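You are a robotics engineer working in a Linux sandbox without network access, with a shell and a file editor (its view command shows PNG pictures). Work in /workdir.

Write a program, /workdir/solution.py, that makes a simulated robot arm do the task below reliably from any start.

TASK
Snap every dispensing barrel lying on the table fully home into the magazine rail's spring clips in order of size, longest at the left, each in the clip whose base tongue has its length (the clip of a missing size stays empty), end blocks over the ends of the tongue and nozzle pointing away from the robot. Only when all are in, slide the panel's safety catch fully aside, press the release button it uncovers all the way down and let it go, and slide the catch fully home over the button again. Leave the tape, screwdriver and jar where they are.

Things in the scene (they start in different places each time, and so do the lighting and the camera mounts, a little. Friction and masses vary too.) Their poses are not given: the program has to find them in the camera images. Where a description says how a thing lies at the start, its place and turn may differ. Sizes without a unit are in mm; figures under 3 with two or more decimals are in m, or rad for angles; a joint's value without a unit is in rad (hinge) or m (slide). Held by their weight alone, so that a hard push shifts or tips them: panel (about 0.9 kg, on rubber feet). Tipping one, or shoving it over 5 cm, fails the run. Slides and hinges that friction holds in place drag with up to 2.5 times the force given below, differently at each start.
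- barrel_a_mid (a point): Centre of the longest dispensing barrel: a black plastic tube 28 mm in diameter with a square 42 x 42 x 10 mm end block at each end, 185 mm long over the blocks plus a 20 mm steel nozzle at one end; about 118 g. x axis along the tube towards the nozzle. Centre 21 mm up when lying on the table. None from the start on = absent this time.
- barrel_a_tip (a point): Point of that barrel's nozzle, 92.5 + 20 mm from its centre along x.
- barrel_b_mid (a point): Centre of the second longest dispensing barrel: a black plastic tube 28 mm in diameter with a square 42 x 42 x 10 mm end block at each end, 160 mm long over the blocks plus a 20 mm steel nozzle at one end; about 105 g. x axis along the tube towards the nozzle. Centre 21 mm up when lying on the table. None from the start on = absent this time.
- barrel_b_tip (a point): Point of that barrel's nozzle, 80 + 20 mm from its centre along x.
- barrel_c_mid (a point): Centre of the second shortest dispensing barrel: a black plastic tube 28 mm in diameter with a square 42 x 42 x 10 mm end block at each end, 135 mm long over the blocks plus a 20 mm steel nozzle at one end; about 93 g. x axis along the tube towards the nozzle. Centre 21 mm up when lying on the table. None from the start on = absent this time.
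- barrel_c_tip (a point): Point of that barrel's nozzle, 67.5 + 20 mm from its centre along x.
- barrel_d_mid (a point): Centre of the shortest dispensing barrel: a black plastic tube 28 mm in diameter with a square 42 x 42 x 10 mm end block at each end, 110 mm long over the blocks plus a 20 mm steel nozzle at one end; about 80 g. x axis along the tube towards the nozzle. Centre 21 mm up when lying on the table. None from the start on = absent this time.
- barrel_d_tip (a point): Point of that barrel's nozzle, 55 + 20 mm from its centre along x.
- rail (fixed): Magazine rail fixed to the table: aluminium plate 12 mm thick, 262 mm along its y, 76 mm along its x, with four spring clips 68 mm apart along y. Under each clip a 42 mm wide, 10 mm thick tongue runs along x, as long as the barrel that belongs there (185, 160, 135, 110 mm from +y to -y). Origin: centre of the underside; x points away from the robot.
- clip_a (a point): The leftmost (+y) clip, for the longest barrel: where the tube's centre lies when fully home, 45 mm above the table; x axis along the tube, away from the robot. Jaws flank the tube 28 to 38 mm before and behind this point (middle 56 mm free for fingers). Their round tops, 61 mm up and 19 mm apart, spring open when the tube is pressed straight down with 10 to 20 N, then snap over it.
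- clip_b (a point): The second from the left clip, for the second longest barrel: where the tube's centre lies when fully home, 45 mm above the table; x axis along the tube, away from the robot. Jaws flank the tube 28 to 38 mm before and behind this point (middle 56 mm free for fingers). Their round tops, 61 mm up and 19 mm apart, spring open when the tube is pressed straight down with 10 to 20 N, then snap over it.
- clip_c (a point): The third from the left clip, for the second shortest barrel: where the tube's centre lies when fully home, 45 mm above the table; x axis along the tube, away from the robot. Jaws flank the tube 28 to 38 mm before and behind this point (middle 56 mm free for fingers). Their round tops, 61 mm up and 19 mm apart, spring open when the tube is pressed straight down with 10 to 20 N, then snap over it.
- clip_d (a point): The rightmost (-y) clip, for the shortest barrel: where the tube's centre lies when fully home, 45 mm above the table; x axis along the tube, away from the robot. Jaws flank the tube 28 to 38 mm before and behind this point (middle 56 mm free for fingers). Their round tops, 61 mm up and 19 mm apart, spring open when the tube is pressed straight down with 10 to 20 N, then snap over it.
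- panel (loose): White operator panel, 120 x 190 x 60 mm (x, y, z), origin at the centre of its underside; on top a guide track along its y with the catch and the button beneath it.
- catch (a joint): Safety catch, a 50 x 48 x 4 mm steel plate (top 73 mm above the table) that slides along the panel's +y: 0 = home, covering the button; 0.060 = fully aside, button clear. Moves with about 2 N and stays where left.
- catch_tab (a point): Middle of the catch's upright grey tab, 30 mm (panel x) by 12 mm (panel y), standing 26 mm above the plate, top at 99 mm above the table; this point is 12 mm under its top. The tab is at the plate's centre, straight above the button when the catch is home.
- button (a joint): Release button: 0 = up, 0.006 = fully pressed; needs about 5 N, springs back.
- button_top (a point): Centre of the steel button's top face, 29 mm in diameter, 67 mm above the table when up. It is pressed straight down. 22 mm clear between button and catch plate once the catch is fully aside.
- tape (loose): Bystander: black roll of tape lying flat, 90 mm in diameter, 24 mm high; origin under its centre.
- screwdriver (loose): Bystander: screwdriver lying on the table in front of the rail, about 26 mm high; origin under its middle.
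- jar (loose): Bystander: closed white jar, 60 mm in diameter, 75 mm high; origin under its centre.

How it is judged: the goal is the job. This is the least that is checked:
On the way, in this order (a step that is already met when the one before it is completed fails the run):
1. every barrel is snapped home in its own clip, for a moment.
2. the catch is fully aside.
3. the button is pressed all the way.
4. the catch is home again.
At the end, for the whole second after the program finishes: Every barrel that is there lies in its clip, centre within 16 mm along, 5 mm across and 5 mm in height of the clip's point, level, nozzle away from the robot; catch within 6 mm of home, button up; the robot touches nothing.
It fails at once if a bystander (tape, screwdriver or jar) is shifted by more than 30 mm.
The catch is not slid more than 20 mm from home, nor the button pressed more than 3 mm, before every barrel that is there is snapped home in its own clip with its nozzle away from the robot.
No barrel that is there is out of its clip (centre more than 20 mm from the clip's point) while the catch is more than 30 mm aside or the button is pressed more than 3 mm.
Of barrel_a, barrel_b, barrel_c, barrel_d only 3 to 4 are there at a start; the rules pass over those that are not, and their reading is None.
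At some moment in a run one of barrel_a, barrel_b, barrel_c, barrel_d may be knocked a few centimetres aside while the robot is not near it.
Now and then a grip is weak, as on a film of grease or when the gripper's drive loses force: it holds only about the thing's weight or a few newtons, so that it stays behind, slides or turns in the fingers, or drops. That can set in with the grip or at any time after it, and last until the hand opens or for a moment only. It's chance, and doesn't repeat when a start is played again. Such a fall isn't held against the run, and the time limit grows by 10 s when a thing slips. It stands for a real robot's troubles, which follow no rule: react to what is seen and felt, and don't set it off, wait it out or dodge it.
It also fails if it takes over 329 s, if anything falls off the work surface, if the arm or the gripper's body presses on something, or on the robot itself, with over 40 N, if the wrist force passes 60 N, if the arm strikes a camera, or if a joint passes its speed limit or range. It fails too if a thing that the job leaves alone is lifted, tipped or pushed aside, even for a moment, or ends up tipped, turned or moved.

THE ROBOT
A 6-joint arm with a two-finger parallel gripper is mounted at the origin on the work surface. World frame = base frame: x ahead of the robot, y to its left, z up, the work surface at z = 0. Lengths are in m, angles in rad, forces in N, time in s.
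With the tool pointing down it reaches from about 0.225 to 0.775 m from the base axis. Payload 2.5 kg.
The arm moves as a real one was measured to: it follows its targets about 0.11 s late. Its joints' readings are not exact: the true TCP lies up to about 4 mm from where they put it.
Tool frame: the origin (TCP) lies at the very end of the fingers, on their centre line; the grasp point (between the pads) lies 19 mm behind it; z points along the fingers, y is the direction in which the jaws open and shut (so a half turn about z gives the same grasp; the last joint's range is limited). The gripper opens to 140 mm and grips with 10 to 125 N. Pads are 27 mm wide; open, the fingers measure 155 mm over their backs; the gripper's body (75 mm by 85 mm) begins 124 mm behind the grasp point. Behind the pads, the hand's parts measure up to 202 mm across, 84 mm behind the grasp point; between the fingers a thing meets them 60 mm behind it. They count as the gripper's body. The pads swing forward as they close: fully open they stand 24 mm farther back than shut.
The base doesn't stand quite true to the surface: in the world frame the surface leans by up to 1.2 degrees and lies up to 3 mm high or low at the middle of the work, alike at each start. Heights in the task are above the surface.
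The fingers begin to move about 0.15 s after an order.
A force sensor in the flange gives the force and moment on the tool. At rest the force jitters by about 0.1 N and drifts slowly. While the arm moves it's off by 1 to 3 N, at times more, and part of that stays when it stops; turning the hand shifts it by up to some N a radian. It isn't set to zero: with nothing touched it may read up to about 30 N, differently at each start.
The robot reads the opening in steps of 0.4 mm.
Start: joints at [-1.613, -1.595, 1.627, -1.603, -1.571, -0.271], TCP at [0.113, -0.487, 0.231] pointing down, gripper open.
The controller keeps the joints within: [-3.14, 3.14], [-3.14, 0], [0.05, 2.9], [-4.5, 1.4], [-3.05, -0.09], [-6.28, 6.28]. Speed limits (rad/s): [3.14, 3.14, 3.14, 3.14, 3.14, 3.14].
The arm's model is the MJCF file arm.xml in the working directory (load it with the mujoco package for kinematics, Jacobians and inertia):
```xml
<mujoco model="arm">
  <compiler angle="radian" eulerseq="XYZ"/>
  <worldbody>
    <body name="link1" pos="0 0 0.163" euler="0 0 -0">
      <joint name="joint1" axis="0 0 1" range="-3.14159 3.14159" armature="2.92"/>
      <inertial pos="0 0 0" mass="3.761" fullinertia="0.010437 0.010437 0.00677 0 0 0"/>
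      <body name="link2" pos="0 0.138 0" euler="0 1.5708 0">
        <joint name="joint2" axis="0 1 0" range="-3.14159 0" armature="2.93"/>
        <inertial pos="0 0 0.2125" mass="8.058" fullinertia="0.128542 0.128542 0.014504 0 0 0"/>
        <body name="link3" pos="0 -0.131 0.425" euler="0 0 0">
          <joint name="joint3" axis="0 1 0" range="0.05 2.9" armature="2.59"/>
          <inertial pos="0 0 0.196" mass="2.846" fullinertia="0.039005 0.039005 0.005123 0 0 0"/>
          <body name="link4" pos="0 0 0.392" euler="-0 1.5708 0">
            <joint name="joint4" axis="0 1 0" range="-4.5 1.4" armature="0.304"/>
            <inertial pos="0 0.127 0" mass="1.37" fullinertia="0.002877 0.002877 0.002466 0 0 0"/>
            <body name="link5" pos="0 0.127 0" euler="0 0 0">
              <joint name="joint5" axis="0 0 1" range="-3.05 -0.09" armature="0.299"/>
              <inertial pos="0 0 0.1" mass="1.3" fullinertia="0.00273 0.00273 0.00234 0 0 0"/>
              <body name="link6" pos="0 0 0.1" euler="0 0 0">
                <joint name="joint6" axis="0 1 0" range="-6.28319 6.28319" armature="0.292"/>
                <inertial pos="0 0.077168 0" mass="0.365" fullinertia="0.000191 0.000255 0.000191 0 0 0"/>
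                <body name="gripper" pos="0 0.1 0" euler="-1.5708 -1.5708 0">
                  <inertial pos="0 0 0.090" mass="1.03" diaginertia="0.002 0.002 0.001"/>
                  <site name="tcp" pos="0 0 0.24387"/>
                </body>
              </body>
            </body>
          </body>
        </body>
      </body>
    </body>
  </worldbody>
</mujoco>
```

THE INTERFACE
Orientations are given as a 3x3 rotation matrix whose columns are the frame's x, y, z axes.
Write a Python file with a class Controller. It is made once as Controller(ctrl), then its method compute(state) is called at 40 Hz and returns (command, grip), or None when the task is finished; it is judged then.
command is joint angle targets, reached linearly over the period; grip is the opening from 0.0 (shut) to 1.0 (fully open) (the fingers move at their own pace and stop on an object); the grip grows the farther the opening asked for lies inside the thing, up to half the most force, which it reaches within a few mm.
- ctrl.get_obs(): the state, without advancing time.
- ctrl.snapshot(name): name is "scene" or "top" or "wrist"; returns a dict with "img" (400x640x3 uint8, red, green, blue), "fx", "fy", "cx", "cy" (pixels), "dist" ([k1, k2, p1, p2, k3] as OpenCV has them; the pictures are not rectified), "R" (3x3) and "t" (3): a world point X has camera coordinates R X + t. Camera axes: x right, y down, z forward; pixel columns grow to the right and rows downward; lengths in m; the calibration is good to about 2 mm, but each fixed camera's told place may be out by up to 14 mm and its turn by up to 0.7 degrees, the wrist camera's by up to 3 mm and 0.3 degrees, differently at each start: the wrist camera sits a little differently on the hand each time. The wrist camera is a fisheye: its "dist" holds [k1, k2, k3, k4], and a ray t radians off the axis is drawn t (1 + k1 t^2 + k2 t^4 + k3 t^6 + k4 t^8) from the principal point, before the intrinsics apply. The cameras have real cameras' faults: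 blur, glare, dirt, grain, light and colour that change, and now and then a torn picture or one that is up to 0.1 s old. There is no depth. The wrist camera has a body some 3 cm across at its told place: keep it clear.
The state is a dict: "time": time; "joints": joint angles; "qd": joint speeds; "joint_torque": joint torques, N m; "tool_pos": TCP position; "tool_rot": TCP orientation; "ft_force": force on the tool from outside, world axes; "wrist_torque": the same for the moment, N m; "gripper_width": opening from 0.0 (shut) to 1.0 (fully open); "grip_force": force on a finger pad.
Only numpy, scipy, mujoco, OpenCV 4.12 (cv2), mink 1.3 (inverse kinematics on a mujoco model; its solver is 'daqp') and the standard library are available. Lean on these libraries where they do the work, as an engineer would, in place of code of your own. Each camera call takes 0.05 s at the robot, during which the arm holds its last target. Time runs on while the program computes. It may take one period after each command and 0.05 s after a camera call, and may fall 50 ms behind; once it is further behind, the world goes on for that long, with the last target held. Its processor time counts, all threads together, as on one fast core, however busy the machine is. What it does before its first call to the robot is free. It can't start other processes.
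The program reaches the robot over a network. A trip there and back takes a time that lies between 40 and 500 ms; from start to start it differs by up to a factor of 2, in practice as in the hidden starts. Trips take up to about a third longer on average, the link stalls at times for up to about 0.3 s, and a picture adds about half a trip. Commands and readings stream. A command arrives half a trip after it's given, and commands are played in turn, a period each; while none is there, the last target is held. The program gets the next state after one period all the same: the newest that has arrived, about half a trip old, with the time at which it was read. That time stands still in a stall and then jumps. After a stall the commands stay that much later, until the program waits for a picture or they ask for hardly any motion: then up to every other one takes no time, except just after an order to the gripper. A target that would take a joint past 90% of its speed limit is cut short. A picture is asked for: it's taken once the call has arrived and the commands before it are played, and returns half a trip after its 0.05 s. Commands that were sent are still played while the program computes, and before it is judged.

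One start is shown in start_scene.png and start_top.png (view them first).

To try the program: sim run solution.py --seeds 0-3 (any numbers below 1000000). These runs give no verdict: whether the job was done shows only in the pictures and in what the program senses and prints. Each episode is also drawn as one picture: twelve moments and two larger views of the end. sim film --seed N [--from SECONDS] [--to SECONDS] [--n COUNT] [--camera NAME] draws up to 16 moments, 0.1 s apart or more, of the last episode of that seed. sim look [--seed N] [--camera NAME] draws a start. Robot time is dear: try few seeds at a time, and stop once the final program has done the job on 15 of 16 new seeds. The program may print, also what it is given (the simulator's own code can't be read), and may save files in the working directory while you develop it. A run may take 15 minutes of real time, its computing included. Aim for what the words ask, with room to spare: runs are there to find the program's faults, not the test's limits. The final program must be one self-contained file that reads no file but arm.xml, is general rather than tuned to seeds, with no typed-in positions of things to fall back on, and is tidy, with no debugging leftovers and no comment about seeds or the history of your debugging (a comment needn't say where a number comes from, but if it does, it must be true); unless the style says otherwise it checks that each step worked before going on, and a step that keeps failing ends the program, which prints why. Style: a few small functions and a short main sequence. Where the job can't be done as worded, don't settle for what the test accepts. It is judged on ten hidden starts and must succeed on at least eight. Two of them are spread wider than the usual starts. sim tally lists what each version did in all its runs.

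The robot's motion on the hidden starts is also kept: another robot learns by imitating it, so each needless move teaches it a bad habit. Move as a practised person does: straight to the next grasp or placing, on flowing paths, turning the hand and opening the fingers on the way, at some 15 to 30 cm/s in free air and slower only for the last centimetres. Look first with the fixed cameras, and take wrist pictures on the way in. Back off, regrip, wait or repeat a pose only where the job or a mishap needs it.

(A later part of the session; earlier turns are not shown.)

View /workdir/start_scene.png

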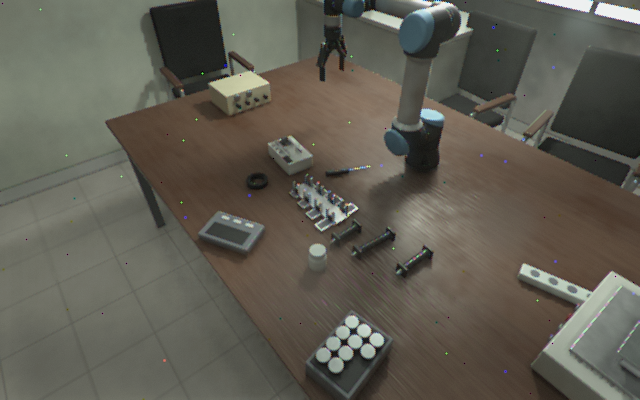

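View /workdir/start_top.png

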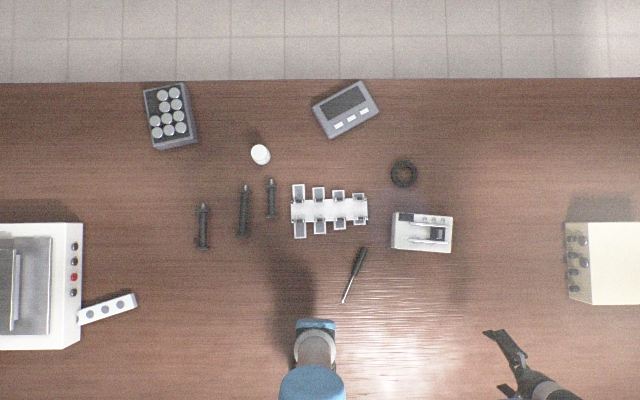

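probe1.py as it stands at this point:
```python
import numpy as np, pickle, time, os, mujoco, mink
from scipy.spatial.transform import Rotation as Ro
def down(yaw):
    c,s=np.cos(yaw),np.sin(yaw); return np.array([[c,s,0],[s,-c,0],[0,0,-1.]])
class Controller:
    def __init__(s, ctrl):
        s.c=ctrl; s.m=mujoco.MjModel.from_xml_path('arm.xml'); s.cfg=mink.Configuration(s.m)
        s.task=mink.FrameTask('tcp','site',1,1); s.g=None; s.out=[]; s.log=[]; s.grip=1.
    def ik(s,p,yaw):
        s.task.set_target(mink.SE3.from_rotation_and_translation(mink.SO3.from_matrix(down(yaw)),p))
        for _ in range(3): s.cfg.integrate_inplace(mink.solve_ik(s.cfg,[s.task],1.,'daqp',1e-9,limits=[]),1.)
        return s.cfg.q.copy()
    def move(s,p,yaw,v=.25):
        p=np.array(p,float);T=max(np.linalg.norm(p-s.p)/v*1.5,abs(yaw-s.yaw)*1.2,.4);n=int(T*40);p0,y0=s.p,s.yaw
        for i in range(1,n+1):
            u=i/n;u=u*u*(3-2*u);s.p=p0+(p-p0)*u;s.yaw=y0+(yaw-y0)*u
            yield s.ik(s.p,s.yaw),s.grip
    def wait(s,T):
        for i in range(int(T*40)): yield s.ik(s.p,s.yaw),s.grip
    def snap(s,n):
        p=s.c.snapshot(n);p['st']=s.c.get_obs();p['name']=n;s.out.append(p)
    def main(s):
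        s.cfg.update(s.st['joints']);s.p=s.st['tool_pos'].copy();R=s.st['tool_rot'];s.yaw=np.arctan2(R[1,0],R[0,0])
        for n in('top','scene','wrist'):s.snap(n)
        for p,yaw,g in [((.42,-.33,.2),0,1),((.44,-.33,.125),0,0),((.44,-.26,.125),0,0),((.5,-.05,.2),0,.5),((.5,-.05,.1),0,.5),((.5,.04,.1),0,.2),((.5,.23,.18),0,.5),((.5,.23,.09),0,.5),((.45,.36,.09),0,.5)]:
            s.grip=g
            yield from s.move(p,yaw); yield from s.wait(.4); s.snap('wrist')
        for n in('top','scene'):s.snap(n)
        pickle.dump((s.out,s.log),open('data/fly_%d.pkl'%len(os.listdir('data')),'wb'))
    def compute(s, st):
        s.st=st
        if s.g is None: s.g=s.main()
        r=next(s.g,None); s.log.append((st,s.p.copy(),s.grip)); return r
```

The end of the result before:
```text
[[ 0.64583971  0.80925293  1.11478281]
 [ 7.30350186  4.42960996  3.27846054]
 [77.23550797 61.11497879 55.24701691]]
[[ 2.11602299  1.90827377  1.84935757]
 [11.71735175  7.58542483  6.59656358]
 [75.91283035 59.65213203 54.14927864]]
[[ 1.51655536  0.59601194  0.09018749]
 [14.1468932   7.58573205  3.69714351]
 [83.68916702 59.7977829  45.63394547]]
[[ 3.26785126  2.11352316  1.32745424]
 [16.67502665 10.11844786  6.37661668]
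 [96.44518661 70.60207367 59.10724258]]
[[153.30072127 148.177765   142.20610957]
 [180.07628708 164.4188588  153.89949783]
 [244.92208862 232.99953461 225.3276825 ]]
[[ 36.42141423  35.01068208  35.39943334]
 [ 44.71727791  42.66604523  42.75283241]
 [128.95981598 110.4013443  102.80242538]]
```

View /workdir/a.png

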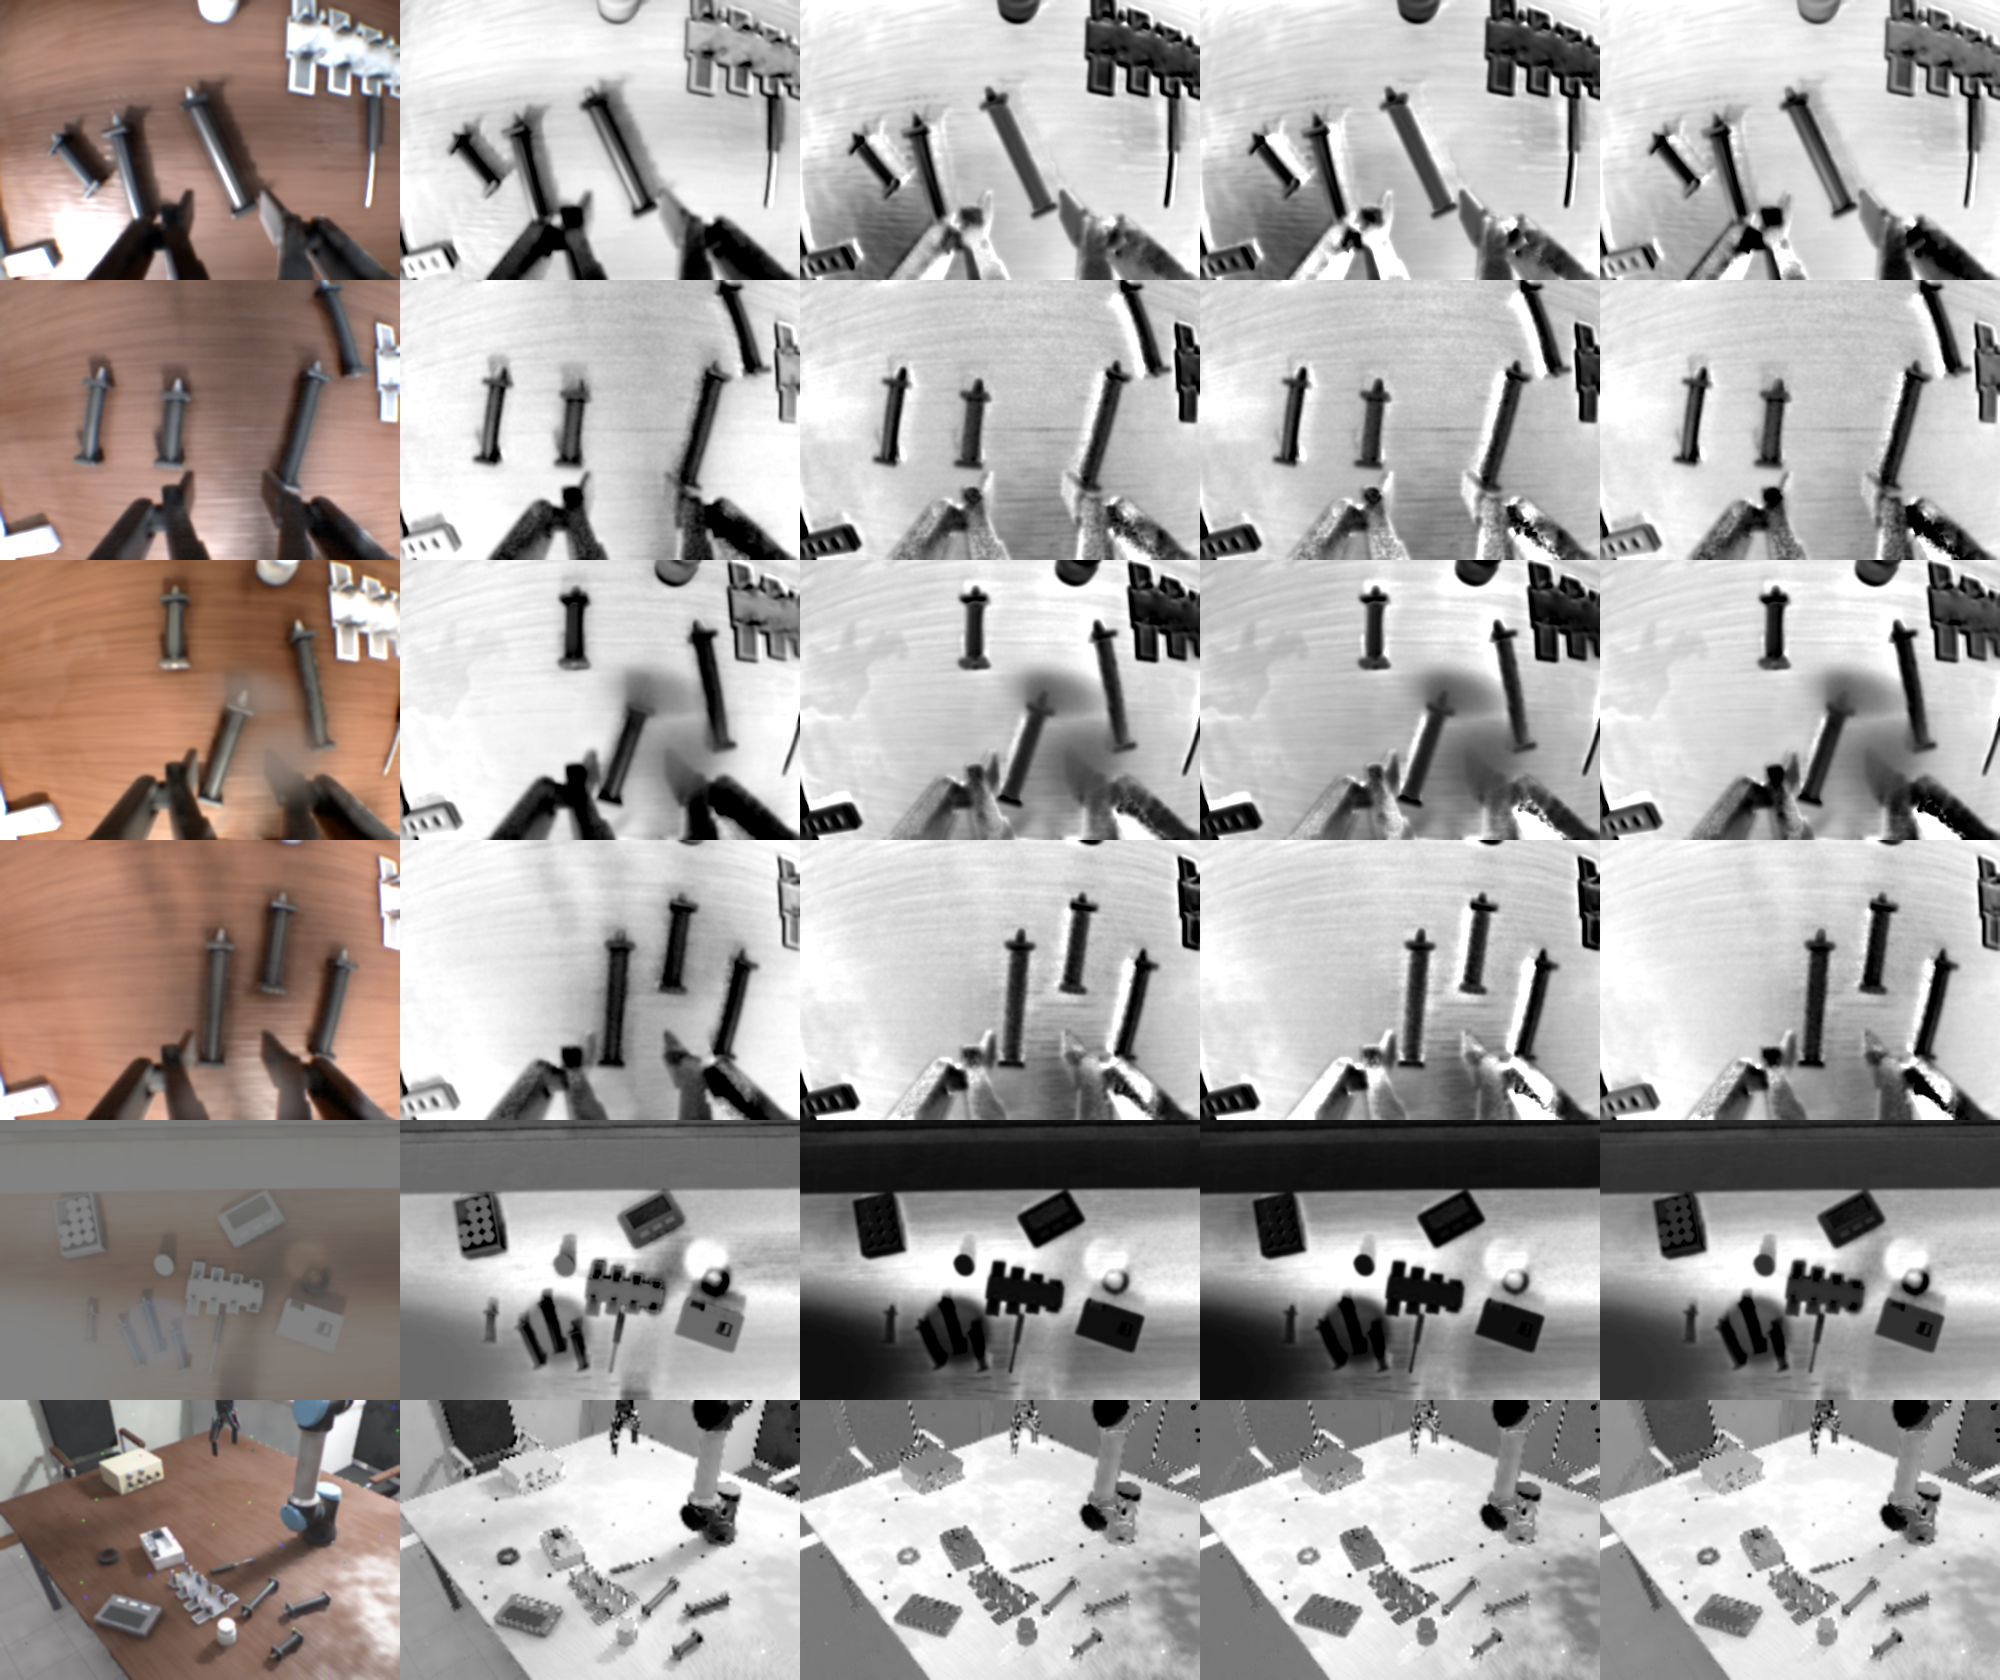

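```bash
cd /workdir; cat > ca.py <<'E'
import pickle,cv2,numpy as np,glob
for fn in sorted(glob.glob('data/sv*')):
  o=pickle.load(open(fn,'rb'))[0]
  for i in(3,0):
    p=o[i];x=np.log(cv2.GaussianBlur(p['img'].astype(np.float32),(0,0),1)+12);r=[]
    for ch in(0,2):
        sc=np.arange(-.01,.0101,.0005);e=[]
        for s in sc:
            M=cv2.getRotationMatrix2D((320,200),0,1+s);d=cv2.warpAffine(x[...,ch],M,(640,400),flags=cv2.INTER_CUBIC)-x[...,1]
            d=(d-cv2.GaussianBlur(d,(0,0),3))[15:260,80:560];e.append((d**2).mean())
        r.append(round(float(sc[np.argmin(e)]),4))
    print(p['name'],r,end='  ')
  print(o[3]['R']@o[3]['st']['tool_rot'][:,2],(-o[3]['R'].T@o[3]['t']-o[3]['st']['tool_pos'])@o[3]['st']['tool_rot'])
E
python ca.py
```

```text
wrist [-0.0035, 0.004]  top [-0.0005, 0.001]  [ 1.31699065e-04 -1.99023670e-01  9.79994674e-01] [ 0.06613697 -0.01017643 -0.22399466]
wrist [-0.004, 0.0045]  top [-0.0005, 0.001]  [ 1.31626287e-04 -1.99023742e-01  9.79994660e-01] [ 0.06613778 -0.01017625 -0.22400344]
wrist [-0.004, 0.0045]  top [-0.0005, 0.001]  [ 1.31555298e-04 -1.99023617e-01  9.79994685e-01] [ 0.06613815 -0.01017573 -0.22400109]
wrist [-0.004, 0.0045]  top [-0.0005, 0.0015]  [ 1.31656948e-04 -1.99023505e-01  9.79994708e-01] [ 0.06614243 -0.01017598 -0.22399911]
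wrist [-0.004, 0.0045]  top [-0.0005, 0.0015]  [ 1.31582976e-04 -1.99023654e-01  9.79994677e-01] [ 0.06613931 -0.01017712 -0.22399566]
wrist [-0.004, 0.0045]  top [-0.0005, 0.0005]  [ 1.31843361e-04 -1.99023516e-01  9.79994706e-01] [ 0.06613438 -0.01017634 -0.224003  ]
wrist [-0.004, 0.0045]  top [-0.0005, 0.001]  [ 1.31453756e-04 -1.99023603e-01  9.79994688e-01] [ 0.06613587 -0.01017661 -0.22400009]
wrist [-0.004, 0.0045]  top [-0.0005, 0.001]  [ 1.31555298e-04 -1.99023617e-01  9.79994685e-01] [ 0.06613305 -0.01017639 -0.22399474]
```

```bash
cd /workdir; python - <<'E'
s=open('probe1.py').read()
a=s.index("        for n in('top','scene','wrist')");b=s.index("    def compute")
s=s[:a]+"""        s.grip=0
        for x,y in((.52,-.52),(.3,0),(.68,.3),(.3,.45)):
            yield from s.move((x,y,.14),0,.4); yield from s.move((x,y,.018),0); yield from s.wait(.3)
            f0=s.st['ft_force'].copy()
            while s.st['ft_force'][2]-f0[2]<4 and s.p[2]>-.02:
                s.p=s.p-(0,0,.008/40); yield s.ik(s.p,s.yaw),s.grip
            z=s.st['tool_pos'][2]; yield from s.wait(.5); print(x,y,'touch',z,'cmd',s.p[2],'rest',s.st['tool_pos'][2],s.st['ft_force']-f0)
            yield from s.move((x,y,.14),0,.4)
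        fn='data/touch_%d.pkl'%int(time.time()*1000);print(fn)
        pickle.dump((s.out,s.log),open(fn,'wb'))
"""+s[b:]
open('probe3.py','w').write(s)
E
sim run probe3.py --seeds 13,32
python - <<'E'
import pickle,glob,numpy as np
np.set_printoptions(precision=4,suppress=True,linewidth=150)
_,l=pickle.load(open(sorted(glob.glob('/workdir/data/touch*'))[0],'rb'))
z=np.array([p[2] for s,p,g in l]);i=np.argmin(z[:300])
for s,p,g in l[i-14:i+12]: print(round(s['time'],3),p[2].round(4),s['tool_pos'],s['ft_force'],s['gripper_width'])
for s,p,g in l[:60:3]: print(round(s['time'],3),p,s['tool_pos'],s['ft_force'],s['gripper_width'])
E
```

```text
seed 13: stopped at 12.98 s: the force at the wrist passed 60 N (12.98 s)
  peaks (forces smoothed over 0.04 s; joint_speed as a share of its limit): {'wrist_N': 61.29, 'joint_speed': 0.3}
  printed:
    0.52 -0.52 touch -0.005247107847739043 cmd -0.0065999999999999965 rest -0.0053879702627212325 [-5.02114191  5.73118658 14.08325867]
seed 32: stopped at 12.96 s: the force at the wrist passed 60 N (12.96 s)
  peaks (forces smoothed over 0.04 s; joint_speed as a share of its limit): {'wrist_N': 61.27, 'joint_speed': 0.3}
  printed:
    0.52 -0.52 touch -0.005186615427351174 cmd -0.006399999999999997 rest -0.005352701862075482 [-4.45037787  4.61690963 12.71155952]
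seed 13 drawn, picture: /workdir/pics/film_13_13.png
seed 32 drawn, picture: /workdir/pics/film_13_32.png
2 run
Traceback (most recent call last):
  File "<stdin>", line 3, in <module>
IndexError: list index out of range
```

View /workdir/pics/film_13_13.png

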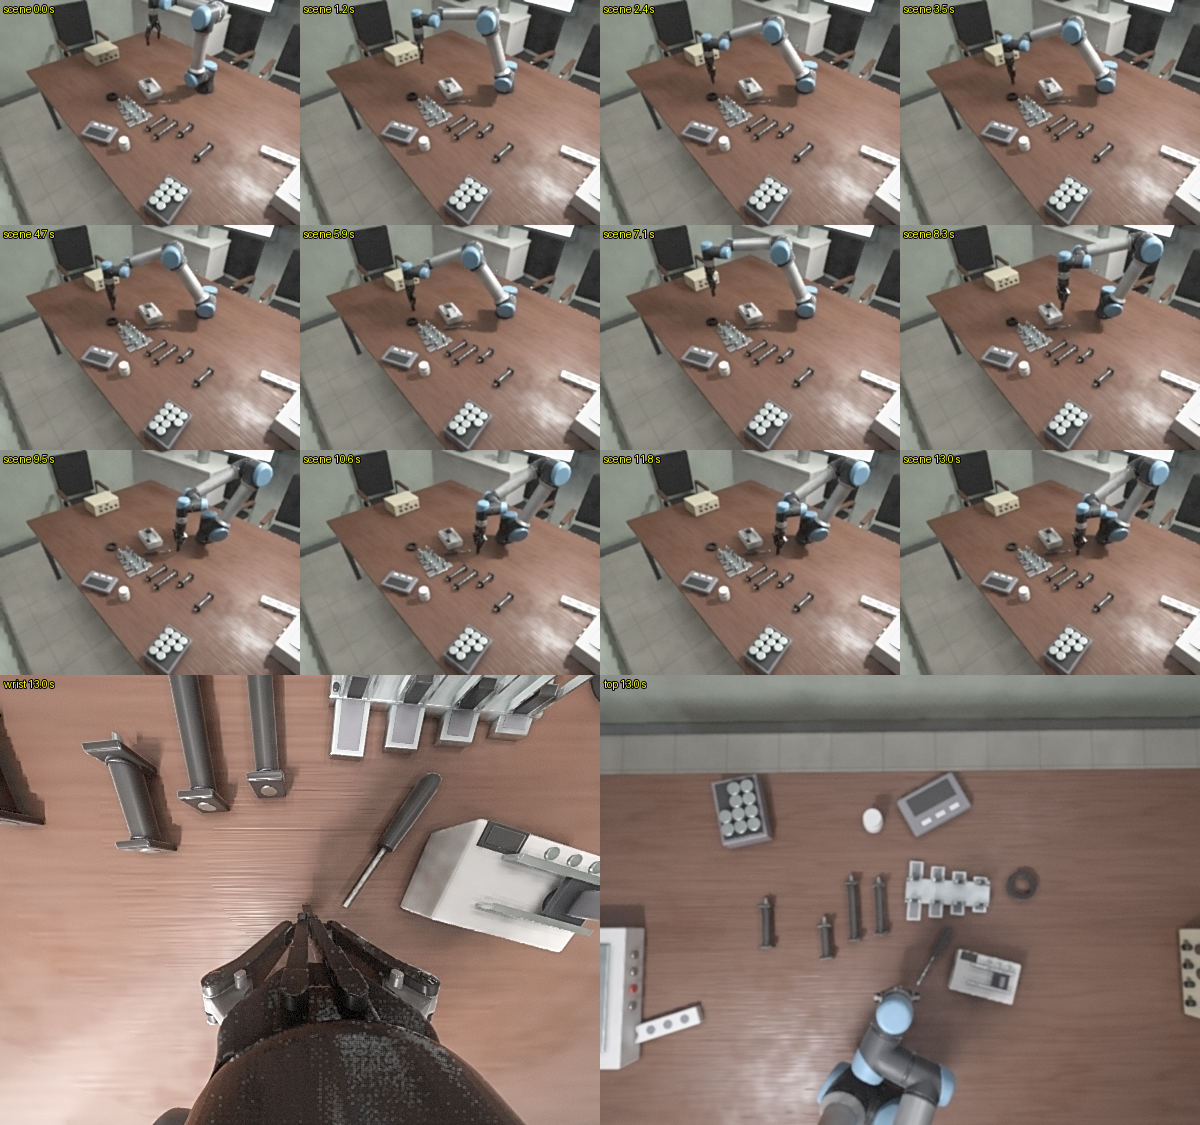

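```bash
cd /workdir; python - <<'E'
s=open('probe1.py').read()
a=s.index("        for n in('top','scene','wrist')");b=s.index("    def compute")
s=s[:a]+"""        s.grip=0
        fn='data/touch_%d.pkl'%int(time.time()*1000);print(fn)
        for x,y,z0 in((.5,-.3,.006),(.32,.22,.010),(.68,.3,.010),(.36,.5,.012),(.6,0.0,.008))[1:4]+((.74,-.05,.007),(.25,-.42,.004)):
            yield from s.move((x,y,.15),0,.4); yield from s.move((x,y,z0),0); yield from s.wait(.4)
            f0=s.st['ft_force'].copy()
            while s.st['ft_force'][2]-f0[2]<3 and s.p[2]>-.02:
                s.p=s.p-(0,0,.003/40); yield s.ik(s.p,s.yaw),s.grip
            z=s.st['tool_pos'][2]; yield from s.wait(.5); print(x,y,'touch',z,'cmd',s.p[2],'rest',s.st['tool_pos'][2],s.st['ft_force']-f0)
            yield from s.move((x,y,.15),0,.4)
            pickle.dump((s.out,s.log),open(fn,'wb'))
"""+s[b:]
open('probe3.py','w').write(s)
E
sim run probe3.py --seeds 32
python - <<'E'
import pickle,glob,numpy as np
np.set_printoptions(precision=4,suppress=True,linewidth=150)
_,l=pickle.load(open(sorted(glob.glob('/workdir/data/touch*'))[0],'rb'))
z=np.array([p[2] for s,p,g in l]);i=np.argmin(z[:400])
for s,p,g in l[i-10:i+22]: print(round(s['time'],3),p[2].round(4),s['tool_pos'],s['ft_force'],s['gripper_width'])
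for s,p,g in l[:200:5]: print(round(s['time'],3),p,s['tool_pos'],s['ft_force'],round(s['gripper_width'],3))
E
```

```text
seed 32: ran (41.9 s)
  peaks (forces smoothed over 0.04 s; joint_speed as a share of its limit): {'wrist_N': 18.26, 'joint_speed': 0.53}
  printed:
    data/touch_1799216118539.pkl
    0.32 0.22 touch -0.0033937756072101553 cmd -0.003875000000000023 rest -0.0034888014152930392 [-7.30413573 -1.96062155 15.92970369]
    0.68 0.3 touch 0.002057794571800633 cmd 0.001449999999999976 rest 0.001989391432548896 [-2.83316365 -0.77165971  5.67832581]
    0.36 0.5 touch -0.0016094778590128103 cmd -0.0021750000000000324 rest -0.0016774039184033786 [-3.39784759 -2.5851555   7.78570664]
    0.74 -0.05 touch 0.0009552794497247677 cmd 0.00032499999999999023 rest 0.000900158501223873 [-2.72517687  1.19433945  6.66898661]
    0.25 -0.42 touch -0.008403296398522223 cmd -0.008900000000000022 rest -0.00849042566589275 [-1.51341331  4.13014915 11.12785461]
seed 32 drawn, picture: /workdir/pics/film_14_32.png
1 run
8.325 -0.0031 [ 0.32    0.22   -0.0026] [ 9.2051 -3.8805 11.6516] 0.0
8.35 -0.0032 [ 0.32    0.22   -0.0027] [ 8.7412 -3.8102 11.7577] 0.0
8.375 -0.0033 [ 0.32    0.22   -0.0027] [ 9.1246 -4.0343 11.5631] 0.0
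8.4 -0.0034 [ 0.32    0.22   -0.0028] [ 9.1071 -3.7449 11.6488] 0.0
8.425 -0.0034 [ 0.32    0.22   -0.0029] [ 8.7986 -3.6277 11.5652] 0.0
8.45 -0.0035 [ 0.32   0.22  -0.003] [ 8.9875 -3.7716 11.6451] 0.0
8.475 -0.0036 [ 0.32   0.22  -0.003] [ 8.9369 -3.6003 11.5031] 0.0
8.5 -0.0037 [ 0.32    0.22   -0.0031] [ 9.0655 -3.5661 11.5851] 0.0
8.525 -0.0037 [ 0.32    0.22   -0.0032] [ 9.4765 -4.1464 11.6262] 0.0
8.55 -0.0038 [ 0.32    0.22   -0.0033] [ 9.2569 -4.0597 11.732 ] 0.0
8.575 -0.0039 [ 0.32    0.22   -0.0033] [ 9.2934 -3.7891 12.5852] 0.0
8.6 -0.0039 [ 0.32    0.22   -0.0034] [ 7.5929 -4.0734 15.8961] 0.0
8.625 -0.0039 [ 0.32    0.22   -0.0034] [ 6.2151 -4.591  18.7609] 0.0
8.65 -0.0039 [ 0.3201  0.22   -0.0034] [ 4.9445 -4.7925 21.5561] 0.0
8.675 -0.0039 [ 0.3201  0.22   -0.0035] [ 3.8278 -5.2095 24.2153] 0.0
8.7 -0.0039 [ 0.3201  0.22   -0.0035] [ 2.8023 -5.7629 26.4623] 0.0
8.725 -0.0039 [ 0.3201  0.22   -0.0035] [ 2.257  -5.7966 27.3367] 0.0
8.75 -0.0039 [ 0.3201  0.22   -0.0035] [ 2.031  -5.8549 27.6796] 0.0
8.775 -0.0039 [ 0.3201  0.22   -0.0035] [ 2.0514 -5.9057 27.9307] 0.0
8.8 -0.0039 [ 0.3201  0.22   -0.0035] [ 1.7981 -5.9805 27.9518] 0.0
8.825 -0.0039 [ 0.3201  0.22   -0.0035] [ 1.956  -5.8885 27.9828] 0.0
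8.85 -0.0039 [ 0.3201  0.22   -0.0035] [ 1.7026 -5.8282 28.1499] 0.0
8.875 -0.0039 [ 0.3201  0.22   -0.0035] [ 1.7195 -5.8918 28.0183] 0.0
8.9 -0.0039 [ 0.3201  0.22   -0.0035] [ 1.9478 -5.9998 28.0865] 0.0
8.925 -0.0039 [ 0.3201  0.22   -0.0035] [ 1.7014 -6.3502 28.1153] 0.0
8.95 -0.0039 [ 0.3201  0.22   -0.0035] [ 1.8521 -6.053  28.1699] 0.0
8.975 -0.0039 [ 0.3201  0.22   -0.0035] [ 1.8085 -5.8741 27.9619] 0.0
9.0 -0.0039 [ 0.3201  0.22   -0.0035] [ 1.9651 -5.9111 27.9439] 0.0
9.025 -0.0039 [ 0.3201  0.22   -0.0035] [ 1.7755 -6.083  28.0194] 0.0
9.05 -0.0039 [ 0.3201  0.22   -0.0035] [ 1.7947 -6.0258 28.139 ] 0.0
9.075 -0.0039 [ 0.3201  0.22   -0.0035] [ 2.0425 -6.123  27.8375] 0.0
9.1 -0.003 [ 0.3201  0.22   -0.0035] [ 1.8791 -5.9243 28.0894] 0.0
0.0 [ 0.1135 -0.4868  0.2312] [ 0.1134 -0.487   0.2312] [ 6.8889 -4.9294 11.4113] 1.0
0.1 [ 0.1152 -0.481   0.2305] [ 0.1135 -0.4869  0.2312] [ 6.8563 -5.3337 11.4362] 1.0
0.225 [ 0.1191 -0.4675  0.229 ] [ 0.1144 -0.4836  0.2307] [ 6.0709 -5.5611 11.4609] 0.928
0.35 [ 0.125  -0.4471  0.2266] [ 0.1174 -0.4731  0.2295] [ 6.2088 -6.2351 12.1718] 0.707
0.475 [ 0.1328 -0.4206  0.2236] [ 0.1226 -0.4555  0.2275] [ 6.6109 -7.0663 11.528 ] 0.482
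0.6 [ 0.1421 -0.3888  0.2199] [ 0.1297 -0.4314  0.2249] [ 7.6566 -6.5055 13.497 ] 0.26
0.725 [ 0.1527 -0.3524  0.2157] [ 0.1384 -0.4017  0.2215] [ 5.7785 -5.1119 11.2525] 0.036
0.85 [ 0.1645 -0.3121  0.2111] [ 0.1486 -0.367   0.2176] [ 6.7807 -4.9704 10.6541] 0.0
0.975 [ 0.1771 -0.2689  0.2061] [ 0.16   -0.3283  0.2132] [ 8.1004 -7.4874 10.9305] 0.0
1.1 [ 0.1904 -0.2234  0.2009] [ 0.1725 -0.2862  0.2085] [ 6.7819 -5.9736 11.0463] 0.0
1.225 [ 0.2042 -0.1764  0.1955] [ 0.1857 -0.2416  0.2033] [ 8.1355 -4.936  11.0497] 0.0
1.35 [ 0.2181 -0.1287  0.1901] [ 0.1994 -0.1953  0.198 ] [ 7.4891 -4.7151 12.3669] 0.0
1.475 [ 0.232  -0.0811  0.1846] [ 0.2134 -0.148   0.1925] [ 6.8291 -6.1076 12.6024] 0.0
1.6 [ 0.2457 -0.0344  0.1792] [ 0.2275 -0.1005  0.1869] [ 8.5485 -5.6747 12.7006] 0.0
1.725 [0.2589 0.0107 0.174 ] [ 0.2413 -0.0535  0.1815] [ 7.823  -3.7968 11.7076] 0.0
1.85 [0.2713 0.0535 0.1691] [ 0.2545 -0.0079  0.1763] [ 8.7571 -4.1832 11.6032] 0.0
1.975 [0.2829 0.093  0.1646] [0.2672 0.0357 0.1713] [ 7.6153 -4.2757 12.0327] 0.0
2.1 [0.2933 0.1286 0.1605] [0.2789 0.0766 0.1667] [10.5832 -4.5413 11.9899] 0.0
2.225 [0.3023 0.1594 0.157 ] [0.2896 0.1139 0.1624] [ 8.9252 -3.898  11.9278] 0.0
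2.35 [0.3097 0.1848 0.154 ] [0.299  0.1468 0.1586] [10.1483 -2.6695 11.5551] 0.0
2.475 [0.3153 0.2038 0.1519] [0.3069 0.1744 0.1553] [ 9.1117 -2.7585 10.8603] 0.0
2.6 [0.3188 0.2158 0.1505] [0.3131 0.1961 0.1528] [ 9.4574 -2.9871 10.9219] 0.0
2.725 [0.32 0.22 0.15] [0.3174 0.2111 0.151 ] [ 9.5406 -3.3469 10.5884] 0.0
2.85 [0.32   0.22   0.1413] [0.3195 0.2185 0.1501] [ 9.0415 -3.7209 11.7554] 0.0
2.975 [0.32   0.22   0.1192] [0.3202 0.22   0.1455] [ 9.3059 -3.1789 13.0818] 0.0
3.1 [0.32   0.22   0.0895] [0.3204 0.2201 0.1284] [ 9.1963 -3.8537 12.3752] 0.0
3.225 [0.32   0.22   0.0581] [0.3204 0.2201 0.1015] [ 8.6543 -3.1605 11.2947] 0.0
3.35 [0.32   0.22   0.0307] [0.3204 0.2201 0.0706] [ 9.3138 -2.6455 11.2647] 0.0
3.475 [0.32   0.22   0.0133] [0.3202 0.22   0.0414] [ 8.0514 -4.0812 11.1234] 0.0
3.6 [0.32 0.22 0.01] [0.3198 0.2199 0.0198] [10.4058 -2.7316  9.8614] 0.0
3.725 [0.32 0.22 0.01] [0.3197 0.2199 0.011 ] [ 9.5011 -3.9835 11.2826] 0.0
3.85 [0.32 0.22 0.01] [0.3199 0.22   0.01  ] [ 9.2436 -4.0479 11.9392] 0.0
3.975 [0.32   0.22   0.0099] [0.32 0.22 0.01] [ 9.1832 -3.9636 12.1597] 0.0
4.1 [0.32   0.22   0.0096] [0.32 0.22 0.01] [ 9.4485 -3.8908 12.0921] 0.0
4.225 [0.32   0.22   0.0092] [0.32   0.22   0.0097] [ 9.1203 -3.6475 12.1691] 0.0
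4.35 [0.32   0.22   0.0088] [0.32   0.22   0.0093] [ 9.2393 -4.0456 11.8568] 0.0
4.475 [0.32   0.22   0.0084] [0.32  0.22  0.009] [ 9.1316 -3.8154 12.0674] 0.0
4.6 [0.32  0.22  0.008] [0.32   0.22   0.0086] [ 8.6769 -3.9118 11.7226] 0.0
4.725 [0.32   0.22   0.0077] [0.32   0.22   0.0082] [ 9.101  -4.0314 11.5331] 0.0
4.85 [0.32   0.22   0.0073] [0.32   0.22   0.0078] [ 9.2421 -4.1129 11.5809] 0.0
```

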